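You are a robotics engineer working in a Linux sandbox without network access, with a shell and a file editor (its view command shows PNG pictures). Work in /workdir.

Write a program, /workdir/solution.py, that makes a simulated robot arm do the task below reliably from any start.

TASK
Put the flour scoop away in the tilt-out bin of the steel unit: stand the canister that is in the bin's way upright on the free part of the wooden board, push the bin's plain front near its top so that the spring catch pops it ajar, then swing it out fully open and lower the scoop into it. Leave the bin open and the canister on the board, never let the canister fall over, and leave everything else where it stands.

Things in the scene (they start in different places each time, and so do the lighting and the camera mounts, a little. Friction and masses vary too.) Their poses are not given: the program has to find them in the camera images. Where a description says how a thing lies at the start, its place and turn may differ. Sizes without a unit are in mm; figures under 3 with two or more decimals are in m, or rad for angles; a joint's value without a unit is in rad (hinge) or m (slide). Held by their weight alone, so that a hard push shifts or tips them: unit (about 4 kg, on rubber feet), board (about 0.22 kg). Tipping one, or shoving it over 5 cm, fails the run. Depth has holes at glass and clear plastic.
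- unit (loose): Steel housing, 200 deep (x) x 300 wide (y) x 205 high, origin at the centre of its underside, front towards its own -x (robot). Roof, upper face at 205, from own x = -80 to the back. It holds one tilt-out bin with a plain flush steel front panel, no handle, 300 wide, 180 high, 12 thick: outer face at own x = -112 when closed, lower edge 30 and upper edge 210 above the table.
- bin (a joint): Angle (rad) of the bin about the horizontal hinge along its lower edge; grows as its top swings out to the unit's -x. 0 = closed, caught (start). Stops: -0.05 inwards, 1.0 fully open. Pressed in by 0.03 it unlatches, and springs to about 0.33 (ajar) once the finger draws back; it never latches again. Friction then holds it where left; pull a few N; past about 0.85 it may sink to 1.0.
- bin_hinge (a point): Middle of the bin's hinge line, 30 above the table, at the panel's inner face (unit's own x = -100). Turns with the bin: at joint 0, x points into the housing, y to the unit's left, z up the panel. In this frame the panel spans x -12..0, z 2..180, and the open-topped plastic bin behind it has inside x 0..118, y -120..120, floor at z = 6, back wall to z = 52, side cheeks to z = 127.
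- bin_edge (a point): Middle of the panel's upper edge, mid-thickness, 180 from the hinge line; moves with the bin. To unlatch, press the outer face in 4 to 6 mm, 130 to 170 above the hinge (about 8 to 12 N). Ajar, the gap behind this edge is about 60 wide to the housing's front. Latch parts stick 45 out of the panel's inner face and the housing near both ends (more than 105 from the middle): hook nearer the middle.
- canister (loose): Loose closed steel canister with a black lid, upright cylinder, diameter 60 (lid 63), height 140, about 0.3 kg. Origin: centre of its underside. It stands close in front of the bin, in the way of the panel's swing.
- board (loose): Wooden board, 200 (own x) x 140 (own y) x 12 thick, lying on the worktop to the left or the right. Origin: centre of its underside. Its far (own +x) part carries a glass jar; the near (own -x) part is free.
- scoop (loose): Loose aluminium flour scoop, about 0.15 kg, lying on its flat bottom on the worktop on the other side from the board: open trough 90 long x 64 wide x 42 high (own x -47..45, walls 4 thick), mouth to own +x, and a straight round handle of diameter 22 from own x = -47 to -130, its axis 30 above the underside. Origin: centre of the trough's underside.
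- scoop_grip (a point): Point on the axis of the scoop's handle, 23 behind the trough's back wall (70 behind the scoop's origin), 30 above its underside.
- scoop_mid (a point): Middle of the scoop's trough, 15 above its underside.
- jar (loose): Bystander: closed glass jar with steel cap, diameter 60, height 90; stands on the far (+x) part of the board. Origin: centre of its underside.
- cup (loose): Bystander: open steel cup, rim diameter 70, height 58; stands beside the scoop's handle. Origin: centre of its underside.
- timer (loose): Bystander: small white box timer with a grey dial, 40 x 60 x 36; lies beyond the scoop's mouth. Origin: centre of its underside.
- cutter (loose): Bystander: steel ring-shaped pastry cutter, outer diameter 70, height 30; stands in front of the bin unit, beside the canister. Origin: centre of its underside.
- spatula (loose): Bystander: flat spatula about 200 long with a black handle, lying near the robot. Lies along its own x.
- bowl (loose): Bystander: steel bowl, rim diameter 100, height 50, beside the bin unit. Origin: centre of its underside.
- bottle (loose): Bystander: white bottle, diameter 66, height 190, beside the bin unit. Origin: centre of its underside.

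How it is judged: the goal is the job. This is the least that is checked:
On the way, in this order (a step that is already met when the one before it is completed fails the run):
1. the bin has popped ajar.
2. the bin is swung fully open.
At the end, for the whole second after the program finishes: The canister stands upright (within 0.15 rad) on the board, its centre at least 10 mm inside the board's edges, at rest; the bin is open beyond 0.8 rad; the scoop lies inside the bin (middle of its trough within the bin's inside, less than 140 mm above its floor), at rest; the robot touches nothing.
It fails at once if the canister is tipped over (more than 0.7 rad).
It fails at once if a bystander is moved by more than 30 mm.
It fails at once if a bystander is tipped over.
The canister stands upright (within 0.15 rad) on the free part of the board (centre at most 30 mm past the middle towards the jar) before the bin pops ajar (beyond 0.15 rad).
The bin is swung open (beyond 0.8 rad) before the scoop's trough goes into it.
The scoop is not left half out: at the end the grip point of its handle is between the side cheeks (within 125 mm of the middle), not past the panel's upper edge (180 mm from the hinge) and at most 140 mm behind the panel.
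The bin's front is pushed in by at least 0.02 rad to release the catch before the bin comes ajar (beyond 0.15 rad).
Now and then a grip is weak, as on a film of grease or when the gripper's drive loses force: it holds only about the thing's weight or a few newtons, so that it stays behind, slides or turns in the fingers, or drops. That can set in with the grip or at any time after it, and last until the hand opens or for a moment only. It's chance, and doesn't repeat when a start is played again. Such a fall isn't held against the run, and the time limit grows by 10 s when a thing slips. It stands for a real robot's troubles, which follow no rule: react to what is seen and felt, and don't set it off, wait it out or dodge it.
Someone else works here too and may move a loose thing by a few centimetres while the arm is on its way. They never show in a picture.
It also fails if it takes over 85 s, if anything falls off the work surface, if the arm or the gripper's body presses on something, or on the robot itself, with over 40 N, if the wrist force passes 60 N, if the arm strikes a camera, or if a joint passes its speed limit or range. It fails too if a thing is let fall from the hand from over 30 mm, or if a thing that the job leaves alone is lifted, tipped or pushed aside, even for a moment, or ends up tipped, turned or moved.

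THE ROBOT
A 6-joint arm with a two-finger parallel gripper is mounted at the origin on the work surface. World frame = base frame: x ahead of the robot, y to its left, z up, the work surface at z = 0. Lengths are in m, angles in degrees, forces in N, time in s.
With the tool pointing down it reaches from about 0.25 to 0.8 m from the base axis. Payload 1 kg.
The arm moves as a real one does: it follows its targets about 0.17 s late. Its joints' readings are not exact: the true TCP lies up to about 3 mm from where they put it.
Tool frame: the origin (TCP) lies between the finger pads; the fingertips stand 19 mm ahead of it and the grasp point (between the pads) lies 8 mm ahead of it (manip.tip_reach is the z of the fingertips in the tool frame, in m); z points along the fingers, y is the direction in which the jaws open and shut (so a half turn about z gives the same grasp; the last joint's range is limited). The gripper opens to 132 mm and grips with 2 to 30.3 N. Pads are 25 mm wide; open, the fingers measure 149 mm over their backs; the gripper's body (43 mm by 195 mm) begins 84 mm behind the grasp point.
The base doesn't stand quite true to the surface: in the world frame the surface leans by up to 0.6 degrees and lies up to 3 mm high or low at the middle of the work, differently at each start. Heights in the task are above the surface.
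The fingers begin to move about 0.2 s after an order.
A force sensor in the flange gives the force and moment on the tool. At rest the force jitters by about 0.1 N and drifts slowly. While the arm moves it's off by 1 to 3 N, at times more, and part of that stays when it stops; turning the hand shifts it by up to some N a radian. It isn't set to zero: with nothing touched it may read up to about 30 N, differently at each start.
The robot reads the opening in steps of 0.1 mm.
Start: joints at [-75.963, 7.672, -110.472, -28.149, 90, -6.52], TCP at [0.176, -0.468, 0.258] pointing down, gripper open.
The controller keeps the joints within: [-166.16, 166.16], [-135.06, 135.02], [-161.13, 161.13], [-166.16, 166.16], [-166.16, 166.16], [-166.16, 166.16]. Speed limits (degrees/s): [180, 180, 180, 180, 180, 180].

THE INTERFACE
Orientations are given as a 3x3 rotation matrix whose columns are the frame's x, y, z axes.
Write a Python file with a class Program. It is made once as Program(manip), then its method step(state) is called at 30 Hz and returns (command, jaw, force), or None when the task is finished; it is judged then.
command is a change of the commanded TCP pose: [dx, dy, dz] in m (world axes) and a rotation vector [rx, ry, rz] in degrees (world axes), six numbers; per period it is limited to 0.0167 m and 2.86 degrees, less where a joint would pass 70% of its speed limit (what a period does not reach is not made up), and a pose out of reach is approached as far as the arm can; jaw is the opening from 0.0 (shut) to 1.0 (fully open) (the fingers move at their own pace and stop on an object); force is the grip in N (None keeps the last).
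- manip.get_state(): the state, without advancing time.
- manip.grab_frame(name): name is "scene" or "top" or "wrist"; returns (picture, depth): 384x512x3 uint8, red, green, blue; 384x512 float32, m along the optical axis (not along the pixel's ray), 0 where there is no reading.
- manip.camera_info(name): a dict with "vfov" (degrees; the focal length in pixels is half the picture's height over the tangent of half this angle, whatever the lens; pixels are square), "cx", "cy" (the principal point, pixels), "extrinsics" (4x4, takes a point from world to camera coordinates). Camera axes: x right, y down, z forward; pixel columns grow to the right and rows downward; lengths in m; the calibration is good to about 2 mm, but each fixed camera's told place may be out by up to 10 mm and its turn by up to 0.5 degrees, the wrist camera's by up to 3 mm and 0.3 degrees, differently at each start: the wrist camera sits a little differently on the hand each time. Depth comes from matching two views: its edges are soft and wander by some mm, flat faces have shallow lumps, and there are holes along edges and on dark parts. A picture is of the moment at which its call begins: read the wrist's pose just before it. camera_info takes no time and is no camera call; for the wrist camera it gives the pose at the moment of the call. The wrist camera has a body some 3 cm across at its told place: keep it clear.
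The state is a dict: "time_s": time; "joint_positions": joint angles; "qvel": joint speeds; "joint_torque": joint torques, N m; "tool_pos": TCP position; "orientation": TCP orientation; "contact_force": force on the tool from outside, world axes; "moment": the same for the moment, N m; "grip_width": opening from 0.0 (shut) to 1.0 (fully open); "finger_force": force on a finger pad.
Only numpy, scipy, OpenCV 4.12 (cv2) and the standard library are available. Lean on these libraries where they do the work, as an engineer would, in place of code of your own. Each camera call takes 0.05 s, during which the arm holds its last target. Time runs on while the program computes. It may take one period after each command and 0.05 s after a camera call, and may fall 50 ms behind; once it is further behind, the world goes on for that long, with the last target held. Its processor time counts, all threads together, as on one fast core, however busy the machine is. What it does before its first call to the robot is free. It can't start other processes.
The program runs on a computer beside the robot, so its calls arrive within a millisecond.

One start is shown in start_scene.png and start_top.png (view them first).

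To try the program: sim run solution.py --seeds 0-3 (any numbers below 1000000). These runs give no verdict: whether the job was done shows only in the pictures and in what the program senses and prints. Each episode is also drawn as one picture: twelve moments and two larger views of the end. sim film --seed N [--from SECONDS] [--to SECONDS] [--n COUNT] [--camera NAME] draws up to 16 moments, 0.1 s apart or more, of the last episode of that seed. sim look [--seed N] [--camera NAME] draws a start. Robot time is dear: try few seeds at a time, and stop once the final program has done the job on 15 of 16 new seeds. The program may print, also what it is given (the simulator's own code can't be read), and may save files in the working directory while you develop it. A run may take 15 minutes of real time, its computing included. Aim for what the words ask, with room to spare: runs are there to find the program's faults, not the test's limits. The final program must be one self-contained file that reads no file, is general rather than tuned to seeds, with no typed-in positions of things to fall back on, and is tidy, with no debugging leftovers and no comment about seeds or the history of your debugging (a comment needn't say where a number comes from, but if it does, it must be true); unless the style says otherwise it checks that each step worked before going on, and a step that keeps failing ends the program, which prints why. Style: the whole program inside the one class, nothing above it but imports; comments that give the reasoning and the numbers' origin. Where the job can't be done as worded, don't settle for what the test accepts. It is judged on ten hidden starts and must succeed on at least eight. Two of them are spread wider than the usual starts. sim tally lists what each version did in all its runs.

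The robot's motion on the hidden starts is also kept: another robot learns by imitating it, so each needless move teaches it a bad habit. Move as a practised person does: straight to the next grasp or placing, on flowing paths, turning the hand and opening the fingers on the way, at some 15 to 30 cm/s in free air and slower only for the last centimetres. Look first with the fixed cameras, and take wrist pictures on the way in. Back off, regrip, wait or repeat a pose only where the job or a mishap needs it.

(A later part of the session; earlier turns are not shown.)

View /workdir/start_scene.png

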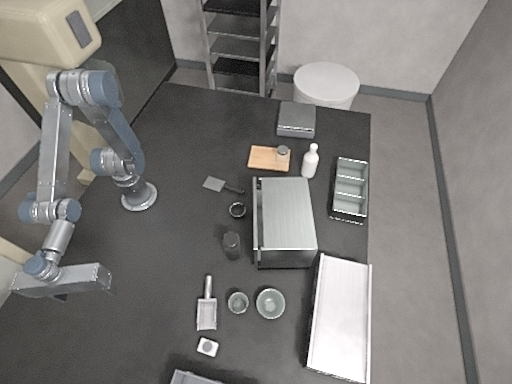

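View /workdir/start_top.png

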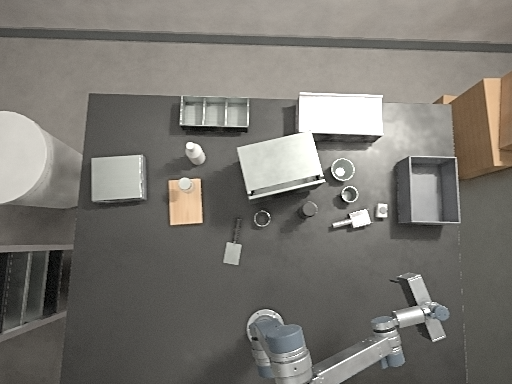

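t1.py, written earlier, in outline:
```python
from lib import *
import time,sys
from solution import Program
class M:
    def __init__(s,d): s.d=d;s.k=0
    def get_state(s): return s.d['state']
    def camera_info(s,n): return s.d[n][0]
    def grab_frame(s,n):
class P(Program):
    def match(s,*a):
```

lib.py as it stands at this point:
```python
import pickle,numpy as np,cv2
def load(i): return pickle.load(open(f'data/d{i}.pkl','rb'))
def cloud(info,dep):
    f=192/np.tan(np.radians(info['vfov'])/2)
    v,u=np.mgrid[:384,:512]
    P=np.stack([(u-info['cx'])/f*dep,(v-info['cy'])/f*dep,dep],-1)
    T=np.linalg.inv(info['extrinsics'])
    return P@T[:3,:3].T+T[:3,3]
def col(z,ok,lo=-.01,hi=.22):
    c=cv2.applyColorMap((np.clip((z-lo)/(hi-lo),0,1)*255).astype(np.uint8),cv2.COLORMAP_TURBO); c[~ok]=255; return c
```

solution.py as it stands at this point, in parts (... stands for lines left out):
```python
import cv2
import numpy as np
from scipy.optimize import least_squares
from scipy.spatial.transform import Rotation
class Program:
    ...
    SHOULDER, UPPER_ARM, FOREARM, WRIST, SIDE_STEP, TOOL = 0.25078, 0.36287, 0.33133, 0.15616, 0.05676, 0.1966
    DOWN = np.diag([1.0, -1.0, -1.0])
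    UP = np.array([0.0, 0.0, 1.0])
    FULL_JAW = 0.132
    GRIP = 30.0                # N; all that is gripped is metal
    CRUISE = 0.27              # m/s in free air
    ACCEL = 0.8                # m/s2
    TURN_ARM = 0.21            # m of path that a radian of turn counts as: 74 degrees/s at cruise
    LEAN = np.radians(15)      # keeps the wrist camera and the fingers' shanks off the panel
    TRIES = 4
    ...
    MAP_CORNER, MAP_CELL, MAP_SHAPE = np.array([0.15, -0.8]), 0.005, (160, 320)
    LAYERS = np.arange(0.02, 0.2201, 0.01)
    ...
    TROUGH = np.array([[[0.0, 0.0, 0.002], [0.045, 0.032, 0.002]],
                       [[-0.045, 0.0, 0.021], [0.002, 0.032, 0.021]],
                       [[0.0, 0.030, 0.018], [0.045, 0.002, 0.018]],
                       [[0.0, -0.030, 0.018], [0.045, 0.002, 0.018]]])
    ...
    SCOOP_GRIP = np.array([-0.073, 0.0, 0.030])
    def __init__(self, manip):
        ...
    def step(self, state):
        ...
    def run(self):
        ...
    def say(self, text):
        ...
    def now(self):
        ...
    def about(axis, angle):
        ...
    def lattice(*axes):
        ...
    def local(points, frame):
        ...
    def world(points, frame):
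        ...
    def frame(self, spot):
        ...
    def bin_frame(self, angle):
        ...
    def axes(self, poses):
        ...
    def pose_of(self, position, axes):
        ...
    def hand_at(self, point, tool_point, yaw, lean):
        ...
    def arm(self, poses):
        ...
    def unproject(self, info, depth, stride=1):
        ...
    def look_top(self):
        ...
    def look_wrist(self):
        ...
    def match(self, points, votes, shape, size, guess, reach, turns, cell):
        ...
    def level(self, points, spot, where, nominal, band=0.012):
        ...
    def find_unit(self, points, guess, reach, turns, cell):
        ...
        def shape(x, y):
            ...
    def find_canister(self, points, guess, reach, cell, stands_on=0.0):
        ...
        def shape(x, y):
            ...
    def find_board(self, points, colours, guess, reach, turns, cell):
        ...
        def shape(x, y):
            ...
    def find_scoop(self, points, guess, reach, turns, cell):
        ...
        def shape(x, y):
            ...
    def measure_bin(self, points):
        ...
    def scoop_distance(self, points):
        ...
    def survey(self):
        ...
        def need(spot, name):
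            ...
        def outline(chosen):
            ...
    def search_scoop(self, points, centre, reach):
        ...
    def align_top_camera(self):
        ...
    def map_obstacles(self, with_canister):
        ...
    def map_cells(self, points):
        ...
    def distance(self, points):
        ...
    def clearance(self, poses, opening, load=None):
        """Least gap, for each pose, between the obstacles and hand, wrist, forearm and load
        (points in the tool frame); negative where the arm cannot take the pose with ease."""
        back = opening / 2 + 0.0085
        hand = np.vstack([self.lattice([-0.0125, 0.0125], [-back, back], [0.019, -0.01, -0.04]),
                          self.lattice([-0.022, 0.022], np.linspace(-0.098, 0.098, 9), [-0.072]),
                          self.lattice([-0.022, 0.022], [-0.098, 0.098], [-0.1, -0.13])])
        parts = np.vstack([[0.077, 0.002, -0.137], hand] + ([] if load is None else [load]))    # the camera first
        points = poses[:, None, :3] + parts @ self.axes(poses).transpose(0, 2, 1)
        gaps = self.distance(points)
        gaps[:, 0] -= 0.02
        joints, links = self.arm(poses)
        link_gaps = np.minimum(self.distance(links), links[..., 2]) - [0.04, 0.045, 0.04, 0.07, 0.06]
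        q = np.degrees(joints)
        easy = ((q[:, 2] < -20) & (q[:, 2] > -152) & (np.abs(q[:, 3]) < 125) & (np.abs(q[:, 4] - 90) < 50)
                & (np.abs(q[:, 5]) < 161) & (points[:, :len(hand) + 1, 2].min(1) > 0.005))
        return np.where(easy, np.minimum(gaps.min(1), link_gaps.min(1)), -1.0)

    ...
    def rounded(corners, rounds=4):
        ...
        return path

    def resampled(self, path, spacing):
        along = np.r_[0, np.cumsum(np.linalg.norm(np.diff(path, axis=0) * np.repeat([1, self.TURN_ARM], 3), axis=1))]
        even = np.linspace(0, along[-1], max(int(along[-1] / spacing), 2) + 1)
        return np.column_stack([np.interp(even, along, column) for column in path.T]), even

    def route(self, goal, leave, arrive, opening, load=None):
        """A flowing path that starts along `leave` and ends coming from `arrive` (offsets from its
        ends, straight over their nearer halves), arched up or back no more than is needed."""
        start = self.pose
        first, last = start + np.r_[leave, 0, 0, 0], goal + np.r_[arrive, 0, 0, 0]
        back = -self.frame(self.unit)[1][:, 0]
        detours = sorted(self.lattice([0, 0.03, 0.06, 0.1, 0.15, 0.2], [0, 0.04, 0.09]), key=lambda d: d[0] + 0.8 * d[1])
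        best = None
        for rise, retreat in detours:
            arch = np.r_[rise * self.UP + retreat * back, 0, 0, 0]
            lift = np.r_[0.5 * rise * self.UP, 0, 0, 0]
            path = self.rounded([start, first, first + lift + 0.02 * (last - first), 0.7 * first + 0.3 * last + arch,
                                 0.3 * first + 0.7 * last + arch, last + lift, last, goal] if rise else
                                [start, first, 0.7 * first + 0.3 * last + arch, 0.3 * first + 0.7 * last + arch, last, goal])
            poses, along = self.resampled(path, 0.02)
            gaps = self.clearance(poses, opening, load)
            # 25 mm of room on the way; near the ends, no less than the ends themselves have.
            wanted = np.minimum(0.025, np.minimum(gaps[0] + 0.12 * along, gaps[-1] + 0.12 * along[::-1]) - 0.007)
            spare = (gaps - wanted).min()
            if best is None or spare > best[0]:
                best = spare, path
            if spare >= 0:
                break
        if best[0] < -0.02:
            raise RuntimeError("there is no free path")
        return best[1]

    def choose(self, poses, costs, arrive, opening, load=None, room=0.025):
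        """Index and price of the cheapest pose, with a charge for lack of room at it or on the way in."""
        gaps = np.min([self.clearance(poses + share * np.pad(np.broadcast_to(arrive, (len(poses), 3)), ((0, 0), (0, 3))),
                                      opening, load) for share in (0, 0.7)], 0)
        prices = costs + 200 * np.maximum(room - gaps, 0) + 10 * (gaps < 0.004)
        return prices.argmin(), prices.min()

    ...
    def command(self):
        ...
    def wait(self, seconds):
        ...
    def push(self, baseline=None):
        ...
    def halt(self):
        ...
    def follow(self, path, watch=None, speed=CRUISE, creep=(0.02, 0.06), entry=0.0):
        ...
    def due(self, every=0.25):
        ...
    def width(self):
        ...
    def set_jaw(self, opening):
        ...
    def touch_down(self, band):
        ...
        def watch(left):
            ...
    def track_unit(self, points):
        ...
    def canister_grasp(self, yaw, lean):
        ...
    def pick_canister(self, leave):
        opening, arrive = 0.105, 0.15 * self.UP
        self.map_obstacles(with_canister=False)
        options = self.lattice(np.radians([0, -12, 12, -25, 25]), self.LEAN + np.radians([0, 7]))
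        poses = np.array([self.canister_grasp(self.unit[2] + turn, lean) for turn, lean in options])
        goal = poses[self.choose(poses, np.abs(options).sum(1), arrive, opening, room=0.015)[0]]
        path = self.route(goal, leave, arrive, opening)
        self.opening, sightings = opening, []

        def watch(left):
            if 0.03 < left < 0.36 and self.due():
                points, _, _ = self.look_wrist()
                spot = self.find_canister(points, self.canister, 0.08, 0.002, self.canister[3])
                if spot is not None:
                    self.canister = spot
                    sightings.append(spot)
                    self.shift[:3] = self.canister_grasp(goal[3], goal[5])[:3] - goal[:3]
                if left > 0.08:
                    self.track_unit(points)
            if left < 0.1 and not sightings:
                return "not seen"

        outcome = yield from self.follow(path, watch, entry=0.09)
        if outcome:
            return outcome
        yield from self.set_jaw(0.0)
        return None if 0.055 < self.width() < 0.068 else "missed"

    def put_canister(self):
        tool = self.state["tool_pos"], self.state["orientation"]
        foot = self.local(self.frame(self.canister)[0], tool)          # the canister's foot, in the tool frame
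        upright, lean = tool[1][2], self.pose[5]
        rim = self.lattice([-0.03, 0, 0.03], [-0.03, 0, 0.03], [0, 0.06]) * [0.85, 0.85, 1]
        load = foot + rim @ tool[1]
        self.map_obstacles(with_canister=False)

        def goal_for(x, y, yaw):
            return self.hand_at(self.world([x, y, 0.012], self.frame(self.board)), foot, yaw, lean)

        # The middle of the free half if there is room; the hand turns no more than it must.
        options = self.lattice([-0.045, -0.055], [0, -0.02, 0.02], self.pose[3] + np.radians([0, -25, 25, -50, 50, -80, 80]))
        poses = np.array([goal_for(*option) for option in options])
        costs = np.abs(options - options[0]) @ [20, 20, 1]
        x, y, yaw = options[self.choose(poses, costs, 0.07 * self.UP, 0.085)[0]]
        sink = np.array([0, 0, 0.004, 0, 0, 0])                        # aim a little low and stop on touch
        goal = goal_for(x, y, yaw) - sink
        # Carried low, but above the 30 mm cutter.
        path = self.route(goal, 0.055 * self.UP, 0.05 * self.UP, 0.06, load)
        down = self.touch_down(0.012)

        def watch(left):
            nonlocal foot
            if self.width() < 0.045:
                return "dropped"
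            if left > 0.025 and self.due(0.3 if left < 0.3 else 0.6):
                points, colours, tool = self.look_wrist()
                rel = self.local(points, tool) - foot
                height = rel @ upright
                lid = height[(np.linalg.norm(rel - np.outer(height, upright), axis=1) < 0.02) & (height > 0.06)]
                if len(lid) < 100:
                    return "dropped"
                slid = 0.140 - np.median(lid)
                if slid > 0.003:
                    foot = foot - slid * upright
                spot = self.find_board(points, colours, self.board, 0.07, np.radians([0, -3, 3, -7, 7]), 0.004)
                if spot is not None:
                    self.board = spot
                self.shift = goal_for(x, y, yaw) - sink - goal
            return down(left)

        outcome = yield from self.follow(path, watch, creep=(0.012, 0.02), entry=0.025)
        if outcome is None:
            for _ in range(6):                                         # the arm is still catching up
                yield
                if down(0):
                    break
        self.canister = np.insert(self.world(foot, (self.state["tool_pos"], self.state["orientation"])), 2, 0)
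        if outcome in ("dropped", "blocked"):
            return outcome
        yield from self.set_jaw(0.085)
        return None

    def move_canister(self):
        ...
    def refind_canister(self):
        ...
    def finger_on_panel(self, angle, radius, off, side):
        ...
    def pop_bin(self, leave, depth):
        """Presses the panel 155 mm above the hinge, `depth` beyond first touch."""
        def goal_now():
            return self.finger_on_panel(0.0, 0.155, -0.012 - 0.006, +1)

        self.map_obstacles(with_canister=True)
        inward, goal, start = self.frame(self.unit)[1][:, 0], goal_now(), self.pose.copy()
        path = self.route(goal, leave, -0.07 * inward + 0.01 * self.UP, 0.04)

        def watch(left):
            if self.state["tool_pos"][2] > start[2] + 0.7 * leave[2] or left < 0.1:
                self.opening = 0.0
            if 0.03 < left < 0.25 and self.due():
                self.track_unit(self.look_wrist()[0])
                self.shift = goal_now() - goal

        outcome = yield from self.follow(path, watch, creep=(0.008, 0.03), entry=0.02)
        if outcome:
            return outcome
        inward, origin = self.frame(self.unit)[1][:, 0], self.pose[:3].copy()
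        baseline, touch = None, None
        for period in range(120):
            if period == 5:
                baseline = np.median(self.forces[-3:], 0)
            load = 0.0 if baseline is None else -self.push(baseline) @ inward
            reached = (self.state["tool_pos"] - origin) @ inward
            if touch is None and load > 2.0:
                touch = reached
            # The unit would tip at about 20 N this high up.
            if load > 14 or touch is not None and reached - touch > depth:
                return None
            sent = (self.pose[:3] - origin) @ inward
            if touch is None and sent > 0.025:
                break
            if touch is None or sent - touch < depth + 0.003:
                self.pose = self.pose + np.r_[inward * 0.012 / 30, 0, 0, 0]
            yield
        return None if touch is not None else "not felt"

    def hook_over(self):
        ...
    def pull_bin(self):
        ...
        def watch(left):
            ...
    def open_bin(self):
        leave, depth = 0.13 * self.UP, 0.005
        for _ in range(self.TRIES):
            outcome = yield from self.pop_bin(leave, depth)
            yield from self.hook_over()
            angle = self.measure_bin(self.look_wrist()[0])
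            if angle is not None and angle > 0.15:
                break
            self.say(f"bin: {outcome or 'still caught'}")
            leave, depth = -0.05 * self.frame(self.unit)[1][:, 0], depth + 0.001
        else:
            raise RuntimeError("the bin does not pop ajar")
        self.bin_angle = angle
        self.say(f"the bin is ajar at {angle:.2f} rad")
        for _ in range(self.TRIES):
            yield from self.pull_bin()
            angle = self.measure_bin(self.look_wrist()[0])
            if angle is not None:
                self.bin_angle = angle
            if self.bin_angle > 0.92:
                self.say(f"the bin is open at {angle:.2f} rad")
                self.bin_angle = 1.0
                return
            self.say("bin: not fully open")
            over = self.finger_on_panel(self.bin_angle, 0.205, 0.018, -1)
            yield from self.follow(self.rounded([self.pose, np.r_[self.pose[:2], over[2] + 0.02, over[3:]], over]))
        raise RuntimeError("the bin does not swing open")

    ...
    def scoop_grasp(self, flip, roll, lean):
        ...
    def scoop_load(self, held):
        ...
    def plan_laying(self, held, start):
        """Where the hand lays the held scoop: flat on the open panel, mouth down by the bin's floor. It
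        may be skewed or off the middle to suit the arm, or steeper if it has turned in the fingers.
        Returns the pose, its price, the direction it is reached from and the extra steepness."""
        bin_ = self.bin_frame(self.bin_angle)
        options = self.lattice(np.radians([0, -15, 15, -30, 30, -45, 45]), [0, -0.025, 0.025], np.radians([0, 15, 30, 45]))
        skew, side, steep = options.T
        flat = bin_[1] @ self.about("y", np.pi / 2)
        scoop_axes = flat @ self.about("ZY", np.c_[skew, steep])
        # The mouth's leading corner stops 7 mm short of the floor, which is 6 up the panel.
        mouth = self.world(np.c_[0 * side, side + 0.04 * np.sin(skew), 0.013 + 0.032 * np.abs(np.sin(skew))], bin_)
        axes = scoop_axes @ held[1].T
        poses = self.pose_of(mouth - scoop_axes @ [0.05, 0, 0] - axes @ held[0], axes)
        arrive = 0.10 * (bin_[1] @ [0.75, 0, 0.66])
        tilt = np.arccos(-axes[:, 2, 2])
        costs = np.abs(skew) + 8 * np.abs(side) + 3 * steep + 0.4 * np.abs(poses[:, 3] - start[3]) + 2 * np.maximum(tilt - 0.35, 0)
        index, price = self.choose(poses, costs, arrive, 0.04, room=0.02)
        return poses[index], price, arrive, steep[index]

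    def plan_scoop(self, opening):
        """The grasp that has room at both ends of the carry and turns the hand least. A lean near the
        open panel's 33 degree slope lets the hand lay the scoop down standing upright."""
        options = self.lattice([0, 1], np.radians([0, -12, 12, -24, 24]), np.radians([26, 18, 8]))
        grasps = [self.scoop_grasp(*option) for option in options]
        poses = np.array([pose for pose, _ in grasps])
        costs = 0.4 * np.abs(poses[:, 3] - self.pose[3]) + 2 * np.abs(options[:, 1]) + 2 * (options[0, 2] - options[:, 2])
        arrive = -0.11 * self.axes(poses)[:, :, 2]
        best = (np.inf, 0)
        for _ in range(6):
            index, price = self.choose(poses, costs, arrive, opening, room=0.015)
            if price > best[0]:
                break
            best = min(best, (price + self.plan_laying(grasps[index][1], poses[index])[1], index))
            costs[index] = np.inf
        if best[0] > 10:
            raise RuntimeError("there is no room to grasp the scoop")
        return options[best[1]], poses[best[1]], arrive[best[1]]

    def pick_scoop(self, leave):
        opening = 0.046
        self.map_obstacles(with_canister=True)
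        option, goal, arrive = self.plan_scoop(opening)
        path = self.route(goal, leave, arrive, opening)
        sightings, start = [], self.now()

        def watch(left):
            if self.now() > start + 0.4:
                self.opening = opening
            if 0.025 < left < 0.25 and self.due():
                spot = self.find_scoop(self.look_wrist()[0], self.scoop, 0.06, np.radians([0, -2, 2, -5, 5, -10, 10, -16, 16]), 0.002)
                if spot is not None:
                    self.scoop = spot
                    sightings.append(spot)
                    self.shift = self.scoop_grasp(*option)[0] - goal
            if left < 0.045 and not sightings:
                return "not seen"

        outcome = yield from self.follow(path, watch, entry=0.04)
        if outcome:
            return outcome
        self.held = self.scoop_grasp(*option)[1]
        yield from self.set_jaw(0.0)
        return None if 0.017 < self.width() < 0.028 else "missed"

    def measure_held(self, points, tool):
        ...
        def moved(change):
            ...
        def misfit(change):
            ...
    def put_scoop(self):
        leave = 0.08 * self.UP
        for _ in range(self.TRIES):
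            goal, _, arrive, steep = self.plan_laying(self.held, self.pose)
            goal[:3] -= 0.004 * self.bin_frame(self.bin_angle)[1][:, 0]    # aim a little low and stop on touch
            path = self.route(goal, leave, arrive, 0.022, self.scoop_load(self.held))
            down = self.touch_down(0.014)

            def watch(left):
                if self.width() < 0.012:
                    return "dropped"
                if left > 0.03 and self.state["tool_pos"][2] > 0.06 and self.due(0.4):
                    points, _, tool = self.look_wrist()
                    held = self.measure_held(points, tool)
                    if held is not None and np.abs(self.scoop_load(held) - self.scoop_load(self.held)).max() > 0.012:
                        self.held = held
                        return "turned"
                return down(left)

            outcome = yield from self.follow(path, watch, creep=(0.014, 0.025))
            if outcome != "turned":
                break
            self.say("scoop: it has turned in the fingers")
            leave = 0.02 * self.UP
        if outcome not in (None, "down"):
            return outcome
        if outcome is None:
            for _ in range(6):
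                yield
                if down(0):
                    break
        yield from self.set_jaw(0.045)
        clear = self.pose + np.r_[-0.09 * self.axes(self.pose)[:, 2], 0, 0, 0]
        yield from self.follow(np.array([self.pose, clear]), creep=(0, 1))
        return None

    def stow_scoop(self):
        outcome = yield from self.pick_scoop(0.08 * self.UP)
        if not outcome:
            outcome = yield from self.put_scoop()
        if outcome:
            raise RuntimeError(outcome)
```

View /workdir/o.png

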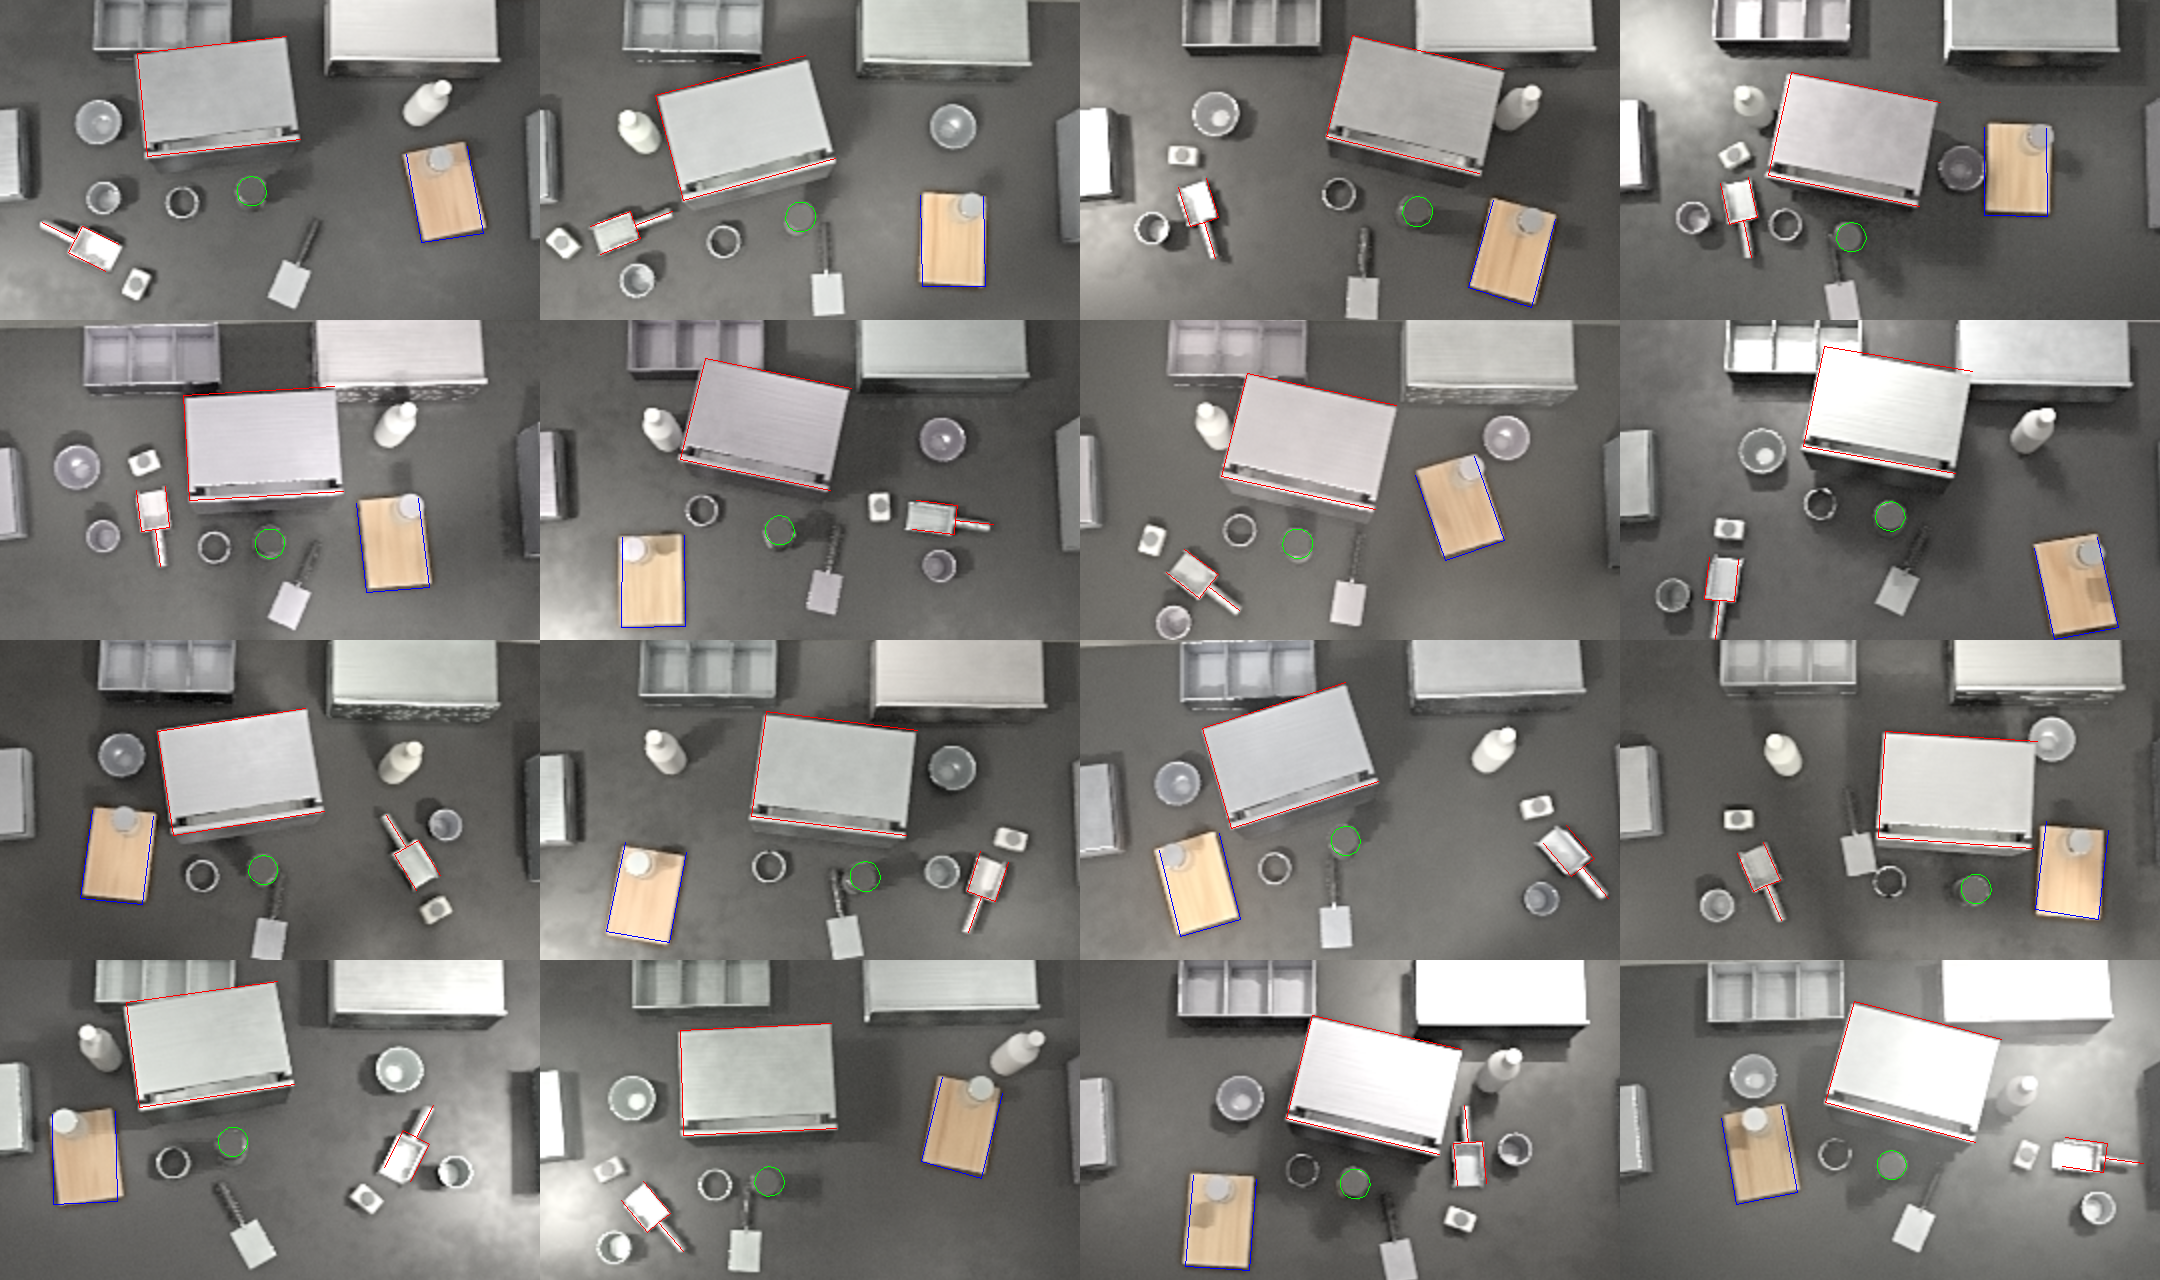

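```bash
cd /workdir; cat > t2.py <<'E'
from t1 import *
np.set_printoptions(precision=3,suppress=True,linewidth=200)
class D(Program):
    def follow(s,path,watch=None,**k):
        L=np.linalg.norm(np.diff(path[:,:3],axis=0),axis=1).sum()
        s.o.append(f"L{L:.2f} z{path[:,2].max():.2f}"+s.note); s.note=''
        s.pose=path[-1].copy(); s.state=dict(s.state,tool_pos=s.pose[:3],orientation=s.axes(s.pose)); return None; yield
    def route(s,goal,leave,arrive,opening,load=None):
        t=time.process_time();p=super().route(goal,leave,arrive,opening,load);t=time.process_time()-t
        g=s.clearance(s.resampled(p,.02)[0],opening,load); s.note=f" g{g.min()*1000:.0f}/{g[-1]*1000:.0f} {t*1000:.0f}ms"; return p
    def set_jaw(s,o): return;yield
    def touch_down(s,b): return lambda l:'d'
    def plan_scoop(s,o):
        t=time.process_time();r=super().plan_scoop(o);s.o.append(f"GR{np.round(r[0]*[1,57.3,57.3]).astype(int)} {(time.process_time()-t)*1000:.0f}ms");return r
for i in range(int(sys.argv[1]),int(sys.argv[2])):
    d=load(i);p=D(M(d));p.o=[];p.note='';p.state=d['state'];p.pose=p.pose_of(p.state['tool_pos'],p.state['orientation'])
    try:
        p.survey()
        list(p.pick_canister(np.zeros(3))); y0=p.pose[3];list(p.put_canister()); p.o.append(f"dy{np.degrees(p.pose[3]-y0):.0f}")
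        p.map_obstacles(True); inw=p.frame(p.unit)[1][:,0]
        list(p.follow(p.route(p.finger_on_panel(0,.155,-.018,1),.13*p.UP,-.07*inw+.01*p.UP,.04)))
        p.bin_angle=1.;p.pose=p.finger_on_panel(1,.158,0,-1)
        list(p.pick_scoop(.08*p.UP)); p.o.append(str(np.degrees(p.arm(p.pose[None])[0][0,2:]).round().astype(int)));list(p.put_scoop());p.o.pop();p.o.append(str(np.degrees(p.pose[3:]-[p.unit[2],0,0]).round().astype(int)))
    except RuntimeError as e: p.o.append('!!!!'+str(e))
    print(i,' | '.join(p.o))
E
OMP_NUM_THREADS=1 python3 t2.py 0 16
```

```text
0 L0.75 z0.26 g25/25 1ms | L0.52 z0.13 g14/14 1ms | dy0 | L0.76 z0.27 g0/5 16ms | GR[ 1  0 26] 34ms | L0.66 z0.25 g0/32 3ms | [-64  -7  81 -19] | L0.70 z0.33 g0/0 10ms | [154  16   3]
1 L0.71 z0.26 g27/27 1ms | L0.47 z0.16 g10/10 2ms | dy0 | L0.58 z0.21 g0/5 15ms | GR[ 0 12  8] 13ms | L0.58 z0.25 g0/21 8ms | [-93 -37  99 -85] | L0.63 z0.33 g0/0 10ms | [-32  -5 -20]
2 L0.61 z0.26 g27/27 1ms | L0.36 z0.16 g5/5 2ms | dy0 | L0.46 z0.21 g0/5 13ms | GR[ 0  0 26] 31ms | L0.54 z0.21 g0/45 1ms | [-117 -105   83   14] | L0.70 z0.30 g0/0 9ms | [  0   0 -22]
3 L0.72 z0.26 g25/25 1ms | L0.50 z0.13 g5/5 5ms | dy0 | L0.84 z0.41 g0/5 13ms | !!!!there is no room to grasp the scoop
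4 L0.69 z0.26 g29/29 1ms | L0.41 z0.16 g5/5 2ms | dy0 | L0.78 z0.41 g0/5 12ms | GR[  0 -12  18] 20ms | L0.52 z0.25 g0/10 3ms | [-115  -85   73   16] | L0.73 z0.38 g0/0 11ms | [ 19  -2 -13]
5 L0.74 z0.26 g32/32 1ms | L0.40 z0.13 g0/0 1ms | dy0 | L0.76 z0.41 g0/5 12ms | GR[ 0  0 26] 30ms | L0.75 z0.23 g0/39 2ms | [ -83  -26  110 -131] | L0.83 z0.35 g0/0 10ms | [  0   0 -22]
6 L0.77 z0.26 g31/31 1ms | L0.51 z0.16 g0/0 4ms | dy0 | L0.72 z0.31 g0/5 13ms | GR[  0 -12  18] 25ms | L0.36 z0.21 g0/11 1ms | [-135 -115   87  -27] | L0.58 z0.33 g0/0 9ms | [  7 -10 -15]
7 L0.73 z0.26 g22/22 1ms | L0.57 z0.16 g0/0 2ms | dy-0 | L0.78 z0.31 g0/5 14ms | GR[ 0  0 26] 33ms | L0.55 z0.21 g0/31 1ms | [-126  -99   69   50] | L0.70 z0.30 g0/0 7ms | [  0   0 -22]
8 L0.69 z0.26 g29/29 1ms | L0.41 z0.13 g0/0 1ms | dy0 | L0.68 z0.36 g0/5 13ms | GR[ 1  0 26] 31ms | L0.58 z0.25 g0/18 3ms | [-84 -30  68 -55] | L0.65 z0.28 g0/0 10ms | [-167   -8   21]
9 L0.61 z0.26 g25/25 1ms | L0.60 z0.16 g0/0 2ms | dy0 | L0.56 z0.21 g0/5 14ms | GR[ 0  0 26] 30ms | L0.52 z0.21 g0/32 2ms | [-125 -108  103  -28] | L0.72 z0.35 g0/0 9ms | [  0   0 -22]
10 L0.74 z0.26 g24/24 1ms | L0.42 z0.13 g5/5 1ms | dy-0 | L0.50 z0.24 g0/5 13ms | GR[  0 -12  26] 29ms | L0.74 z0.21 g0/19 1ms | [-98 -69 117 -98] | L0.91 z0.35 g0/0 11ms | [  9  -8 -22]
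11 L0.52 z0.26 g19/19 1ms | L0.39 z0.19 g5/5 3ms | dy-0 | L0.47 z0.21 g0/5 13ms | GR[ 0  0 26] 32ms | L0.60 z0.25 g0/49 3ms | [-135 -123   87    7] | L0.74 z0.35 g0/0 10ms | [  0   0 -22]
12 L0.80 z0.26 g25/25 1ms | L0.41 z0.13 g0/0 1ms | dy0 | L0.50 z0.21 g0/5 14ms | GR[  1 -12  26] 32ms | L0.69 z0.23 g0/49 2ms | [-53   3  98 -11] | L0.72 z0.31 g0/0 10ms | [-159    0   20]
13 L0.77 z0.26 g19/19 1ms | L0.50 z0.13 g5/5 1ms | dy0 | L0.72 z0.27 g0/5 14ms | GR[  0 -12  26] 25ms | L0.41 z0.21 g0/11 1ms | [-128 -118   79   -5] | L0.66 z0.35 g0/0 9ms | [  9  -8 -22]
14 L0.71 z0.26 g19/19 1ms | L0.39 z0.13 g0/0 1ms | dy-0 | L0.68 z0.36 g0/5 13ms | !!!!there is no room to grasp the scoop
15 L0.71 z0.26 g21/21 1ms | L0.37 z0.13 g0/0 1ms | dy0 | L0.74 z0.41 g0/5 12ms | GR[  0 -12  26] 30ms | L0.80 z0.25 g0/20 3ms | [ -63  -23  116 -140] | L0.84 z0.35 g0/0 12ms | [  9  -8 -22]
```

```bash
cd /workdir; cat > ed.py <<'E'
import re
def sub(a,b,n=1):
    s=open('/workdir/solution.py').read(); assert s.count(a)>=1,a
    assert n==0 or s.count(a)==n,(s.count(a),a); open('/workdir/solution.py','w').write(s.replace(a,b))
def method(name,text):
    s=open('/workdir/solution.py').read()
    m=re.search(r'^    def '+name+r'\(.*?(?=^    def |^    @static|^    # ----|\Z)',s,re.S|re.M); assert m,name
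    open('/workdir/solution.py','w').write(s[:m.start()]+text.strip('\n')+('\n\n' if m.end()<len(s) else '\n')*bool(text)+s[m.end():])
E
cat > e1.py <<'E'
from ed import *
method('route','''
    def route(self, goal, leave, arrive, opening, load=None):
        """A flowing path that goes straight out by `leave` and comes straight in from `arrive`
        (offsets from its ends), and between them arches up or back no more than is needed."""
        start = self.pose
        first, last = start + np.r_[leave, 0, 0, 0], goal + np.r_[arrive, 0, 0, 0]
        out, back_in = (np.r_[0.025 * v / max(np.linalg.norm(v), 0.025), 0, 0, 0] for v in (leave, arrive))
        back = -self.frame(self.unit)[1][:, 0]
        best = None
        for rise, retreat in sorted(self.lattice([0, 0.03, 0.06, 0.1, 0.15, 0.2], [0, 0.04, 0.09]), key=sum):
            arch = np.r_[rise * self.UP + retreat * back, 0, 0, 0]
            a, b = first + out, last + back_in
            curve = self.rounded([first, a + 0.6 * arch * (out.any() and rise > 0.05), 0.7 * a + 0.3 * b + arch,
                                  0.3 * a + 0.7 * b + arch, b + 0.6 * arch * (rise > 0.05), last])
            poses, along = self.resampled(curve, 0.015)
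            gaps = self.clearance(poses, opening, load)
            # 25 mm of room on the way; near the ends, about what the ends themselves have.
            wanted = np.minimum(0.025, np.minimum(gaps[0] + 0.1 * along, gaps[-1] + 0.1 * along[::-1]) - 0.007)
            spare = (gaps - wanted).min()
            if best is None or spare > best[0]:
                best = spare, curve
            if spare >= 0:
                break
        if best[0] < -0.02:
            raise RuntimeError("there is no free path")
        return np.vstack([start, best[1], goal])
''')
sub("opening, arrive = 0.105, 0.15 * self.UP","opening, arrive = 0.105, 0.10 * self.UP")
sub("0.055 * self.UP, 0.05 * self.UP, 0.06, load","0.025 * self.UP, 0.02 * self.UP, 0.06, load")
sub("-0.07 * inward + 0.01 * self.UP, 0.04)","-0.03 * inward, 0.06)")
sub("leave, depth = 0.13 * self.UP","leave, depth = 0.09 * self.UP")
sub("start[2] + 0.7 * leave[2]","start[2] + 0.8 * leave[2]")
sub("arrive = 0.10 * (bin_","arrive = 0.06 * (bin_")
sub("arrive = -0.11 * self.axes","arrive = -0.06 * self.axes")
sub("for share in (0, 0.7)","for share in (0, 1)")
sub("leave = 0.08 * self.UP\n","leave = 0.045 * self.UP\n")
sub("pick_scoop(0.08 * self.UP)","pick_scoop(0.035 * self.UP)")
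sub("opening = 0.046","opening = 0.042")
sub("[0, -12, 12, -24, 24]), np.radians([26, 18, 8])","[0, -12, 12, -24, 24, -34, 34]), np.radians([26, 18, 8, -5])")
sub("        gaps[:, 0] -= 0.02\n","        gaps[:, 0] -= 0.02\n        gaps[:, 1:13] += 0.008       # the fingers are guided by the wrist camera and need less room\n")
E
python3 e1.py; sed -i 's/.13\*p.UP,-.07\*inw+.01\*p.UP,.04/.09*p.UP,-.03*inw,.06/; s/pick_scoop(.08/pick_scoop(.035/' t2.py; OMP_NUM_THREADS=1 python3 t2.py 0 16
cat > dev.py <<'E'
import sys,pickle,os,time,traceback
sys.path.insert(0,'/workdir')
import numpy as np
ns={};exec(compile(open('/workdir/solution.py').read(),'solution.py','exec'),ns)
class Rec:
    def __init__(s,m): s.m=m; s.tip_reach=m.tip_reach; s.fr=[]
    def get_state(s): return s.m.get_state()
    def camera_info(s,n): return s.m.camera_info(n)
    def grab_frame(s,n):
        a=(n,s.m.get_state(),s.m.camera_info(n)); r=s.m.grab_frame(n); s.fr.append(a+tuple(r)); return r
class Base(ns['Program']):
    def __init__(s,m): s.rec=Rec(m); super().__init__(s.rec); s.log=[]; s.ev=[]
    def match(s,*a):
        r=super().match(*a); s.ev.append((s.now(),sys._getframe(1).f_code.co_name,r[0].round(4),round(float(r[1]),2),round(float(r[2]),2))); return r
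    def measure_bin(s,p):
        r=super().measure_bin(p); s.ev.append((s.now(),'bin',r)); return r
    def measure_held(s,p,t):
        r=super().measure_held(p,t); s.ev.append((s.now(),'held',None if r is None else (((s.world(s.SCOOP_GRIP,r))*1000).round(1),round(float(np.degrees(np.arctan2(r[1][2,0],abs(r[1][0,0])))),1)))); return r
    def where(s):
        g=s.job;n=[]
        while g is not None and hasattr(g,'gi_code'): n.append(g.gi_code.co_name); g=g.gi_yieldfrom
        return '/'.join(n[2:])
    def step(s,st):
        try: r=super().step(st)
        except Exception: traceback.print_exc(file=sys.stdout); r=None
        s.log.append((st,s.sent.copy(),s.opening,s.where(),None if s.unit is None else s.unit.copy()))
        if r is None or len(s.log)%30==0: pickle.dump((s.log,s.ev),open('/workdir/data/last_log.pkl','wb')) if r is None else None
        if r is None: pickle.dump(s.rec.fr,open('/workdir/data/last_fr.pkl','wb'))
        return r
class Program(Base): pass
E
cat > r.sh <<'E'
#!/bin/bash
p=$1; shift
for i in "$@"; do rm -f data/last_*; sim run $p --seeds $i | grep -v '^1 run\|printed:'; mv data/last_log.pkl data/log$i.pkl; mv data/last_fr.pkl data/fr$i.pkl; done
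E
chmod +x r.sh
```

```text
0 L0.75 z0.26 g25/25 1ms | L0.52 z0.16 g14/14 2ms | dy0 | L0.64 z0.20 g10/13 1ms | GR[ 1 12 26] 41ms | L0.61 z0.23 g8/39 3ms | [-68 -12  72 -12] | L0.71 z0.32 g0/0 11ms | [148   5   2]
1 L0.71 z0.26 g27/27 1ms | L0.44 z0.16 g10/10 2ms | dy0 | L0.56 z0.20 g10/13 1ms | GR[  1 -24  -5] 41ms | L0.49 z0.23 g8/17 3ms | [-112  -97   80  101] | L0.66 z0.32 g0/0 12ms | [-155   12   37]
2 L0.61 z0.26 g32/32 1ms | L0.33 z0.16 g5/5 2ms | dy0 | L0.45 z0.20 g5/13 1ms | GR[ 0  0 26] 43ms | L0.53 z0.20 g8/58 2ms | [-117 -105   83   14] | L0.67 z0.28 g0/0 9ms | [ 0  0 -7]
3 L0.72 z0.26 g25/25 1ms | L0.50 z0.13 g5/5 5ms | dy0 | L0.61 z0.26 g5/13 3ms | !!!!there is no room to grasp the scoop
4 L0.68 z0.26 g29/29 1ms | L0.37 z0.16 g5/5 2ms | dy0 | L0.45 z0.20 g10/13 1ms | GR[  0 -12  18] 41ms | L0.53 z0.27 g8/10 6ms | [-115  -85   73   16] | L0.72 z0.37 g0/0 12ms | [ 19  -2 -13]
5 L0.74 z0.26 g32/32 1ms | L0.39 z0.13 g0/0 1ms | dy0 | L0.44 z0.20 g10/13 1ms | GR[ 0  0 26] 41ms | L0.72 z0.23 g8/47 4ms | [ -83  -26  110 -131] | L0.83 z0.33 g0/0 14ms | [13  8 -6]
6 L0.77 z0.26 g31/31 1ms | L0.47 z0.16 g0/0 5ms | dy0 | L0.55 z0.20 g10/15 3ms | GR[  0 -12  18] 24ms | L0.34 z0.20 g8/11 2ms | [-135 -115   87  -27] | L0.57 z0.32 g0/0 9ms | [  7 -10 -15]
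7 L0.73 z0.26 g30/30 1ms | L0.54 z0.16 g0/0 2ms | dy-0 | L0.65 z0.20 g10/13 1ms | GR[ 0  0 26] 39ms | L0.53 z0.19 g8/44 1ms | [-126  -99   69   50] | L0.67 z0.28 g0/0 9ms | [ 0  0 -7]
8 L0.69 z0.26 g31/31 1ms | L0.40 z0.13 g0/0 1ms | dy0 | L0.46 z0.20 g5/13 1ms | GR[ 1  0 26] 43ms | L0.54 z0.23 g8/18 4ms | [-84 -30  68 -55] | L0.63 z0.28 g0/0 12ms | [-167   -8    6]
9 L0.60 z0.26 g25/25 1ms | L0.62 z0.19 g0/0 5ms | dy0 | L0.56 z0.20 g10/13 1ms | GR[ 0  0 26] 43ms | L0.55 z0.23 g8/43 3ms | [-125 -108  103  -28] | L0.67 z0.28 g0/0 11ms | [ 0  0 -7]
10 L0.74 z0.26 g24/24 1ms | L0.42 z0.13 g5/5 1ms | dy-0 | L0.44 z0.20 g10/13 1ms | GR[  0 -12  26] 41ms | L0.73 z0.20 g8/19 2ms | [-98 -69 117 -98] | L0.85 z0.28 g0/0 11ms | [19 -2 -5]
11 L0.51 z0.26 g17/17 1ms | L0.38 z0.19 g5/5 3ms | dy0 | L0.44 z0.20 g10/13 1ms | GR[ 0  0 18] 42ms | L0.57 z0.23 g8/61 3ms | [-134 -107   88    7] | L0.69 z0.28 g0/0 11ms | [  0   0 -15]
12 L0.80 z0.26 g25/25 1ms | L0.41 z0.13 g0/0 1ms | dy0 | L0.47 z0.20 g10/13 1ms | GR[  1 -12  26] 46ms | L0.67 z0.23 g8/50 4ms | [-53   3  98 -11] | L0.78 z0.33 g0/0 14ms | [-161    2    5]
13 L0.77 z0.26 g27/27 1ms | L0.50 z0.13 g5/5 1ms | dy0 | L0.59 z0.20 g10/13 2ms | GR[  0 -12  26] 36ms | L0.40 z0.20 g8/11 2ms | [-128 -118   79   -5] | L0.63 z0.33 g0/0 10ms | [19 -2 -5]
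14 L0.70 z0.26 g27/27 1ms | L0.39 z0.13 g0/0 1ms | dy-0 | L0.47 z0.20 g10/13 1ms | GR[  1 -24  -5] 23ms | L0.59 z0.23 g5/5 8ms | [-82 -34 112 -37] | L0.71 z0.37 g0/0 18ms | [-143    5   33]
15 L0.71 z0.26 g21/21 1ms | L0.36 z0.13 g0/0 1ms | dy0 | L0.44 z0.20 g5/13 1ms | GR[ 0  0 18] 42ms | L0.74 z0.23 g8/18 4ms | [ -58  -18  104 -132] | L0.85 z0.32 g0/0 15ms | [  0   0 -15]
```

```bash
cd /workdir; ./r.sh dev.py 2
cat > a.py <<'E'
from lib import *
import sys
np.set_printoptions(precision=3,suppress=True,linewidth=200)
log,ev=pickle.load(open(f'data/log{sys.argv[1]}.pkl','rb'))
if len(sys.argv)==2:
    w=None
    for l in log:
        if l[3]!=w: w=l[3]; ev.append((l[0]['time_s'],'----',w))
    for e in sorted(ev,key=lambda e:e[0]): print(round(e[0],2),*e[1:])
else:
    a,b=float(sys.argv[2]),float(sys.argv[3]);F0=None;k=int(sys.argv[4]) if len(sys.argv)>4 else 1
    for st,sent,op,w,u in log[::k]:
        if a<=st['time_s']<=b:
            c,s=np.cos(u[2]),np.sin(u[2]);R=np.array([[c,-s,0],[s,c,0],[0,0,1]]);o=u[[0,1,3]]
            if F0 is None:F0=st['contact_force']
            print(f"{st['time_s']:.2f}",((sent[:3]-o)@R*1000).round(1),((st['tool_pos']-o)@R*1000).round(1),((st['contact_force']-F0)@R).round(1),round(st['grip_width']*132,1),round(st['finger_force'],1),w)
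E
python3 a.py 2
```

```text
seed 2: ran (11.65 s, 0.18 s of it while the program computed)
  peaks (forces smoothed over 0.04 s; joint_speed as a share of its limit): {'wrist_N': 30.65, 'joint_speed': 0.27}
      6.7 s: the canister is on the board
     10.1 s: bin: still caught
     10.2 s: bin: blocked
     10.2 s: bin: blocked
     10.3 s: bin: blocked
    Stopped: the bin does not pop ajar
seed 2 drawn, picture: /workdir/pics/film_19_2.png
0.0 ---- pick_canister/follow
0.1 find_unit [ 0.702 -0.095 -0.225] 0.85 0.97
0.1 find_canister [ 0.49  -0.103  0.   ] 0.78 0.71
0.1 find_board [ 0.416 -0.319  2.798] 0.87 0.81
0.1 find_scoop [0.525 0.367 0.349] 0.7 0.78
0.15 find_scoop [0.528 0.368 0.314] 0.82 0.83
1.48 find_canister [ 0.496 -0.093  0.   ] 0.02 0.94
1.48 find_unit [ 0.712 -0.102 -0.312] 0.01 0.84
1.77 find_canister [ 0.494 -0.091  0.   ] 0.02 0.95
1.77 find_unit [ 0.705 -0.093 -0.242] 0.01 0.9
2.05 find_canister [ 0.492 -0.095  0.   ] 0.92 0.98
2.05 find_unit [ 0.702 -0.095 -0.242] 0.01 0.89
2.33 find_canister [ 0.49  -0.099  0.   ] 0.91 0.87
2.33 find_unit [ 0.687 -0.131 -0.312] 0.14 0.75
2.62 find_canister [ 0.49  -0.101  0.   ] 0.98 0.79
2.62 find_unit [ 0.682 -0.149 -0.242] 0.36 0.38
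2.9 find_canister [ 0.49  -0.099  0.   ] 0.99 0.78
3.4 ---- pick_canister/set_jaw/wait
3.7 ---- pick_canister/set_jaw
3.87 ---- put_canister/follow
3.92 find_board [ 0.422 -0.327  6.061] 0.02 0.84
4.23 find_board [ 0.448 -0.333  5.939] 0.02 0.86
4.55 find_board [ 0.418 -0.322  5.992] 0.23 0.98
4.87 find_board [ 0.411 -0.32   5.992] 0.59 0.95
5.18 find_board [ 0.409 -0.328  6.044] 0.76 0.92
5.5 find_board [ 0.422 -0.327  6.044] 0.63 0.96
6.37 ---- put_canister/set_jaw/wait
6.67 ---- put_canister/set_jaw
6.73 ---- pop_bin/follow
7.85 find_unit [ 0.704 -0.096 -0.268] 0.01 0.91
8.1 find_unit [ 0.7   -0.101 -0.312] 0.04 0.87
8.38 find_unit [ 0.683 -0.152 -0.268] 0.29 0.48
8.67 find_unit [ 0.679 -0.148 -0.242] 0.37 0.41
9.23 ---- pop_bin
10.07 ---- 
10.12 bin 0.019159619220318697
10.17 bin 0.01756682403934884
10.22 bin 0.015292713139710498
10.27 bin 0.012466560958345377
```

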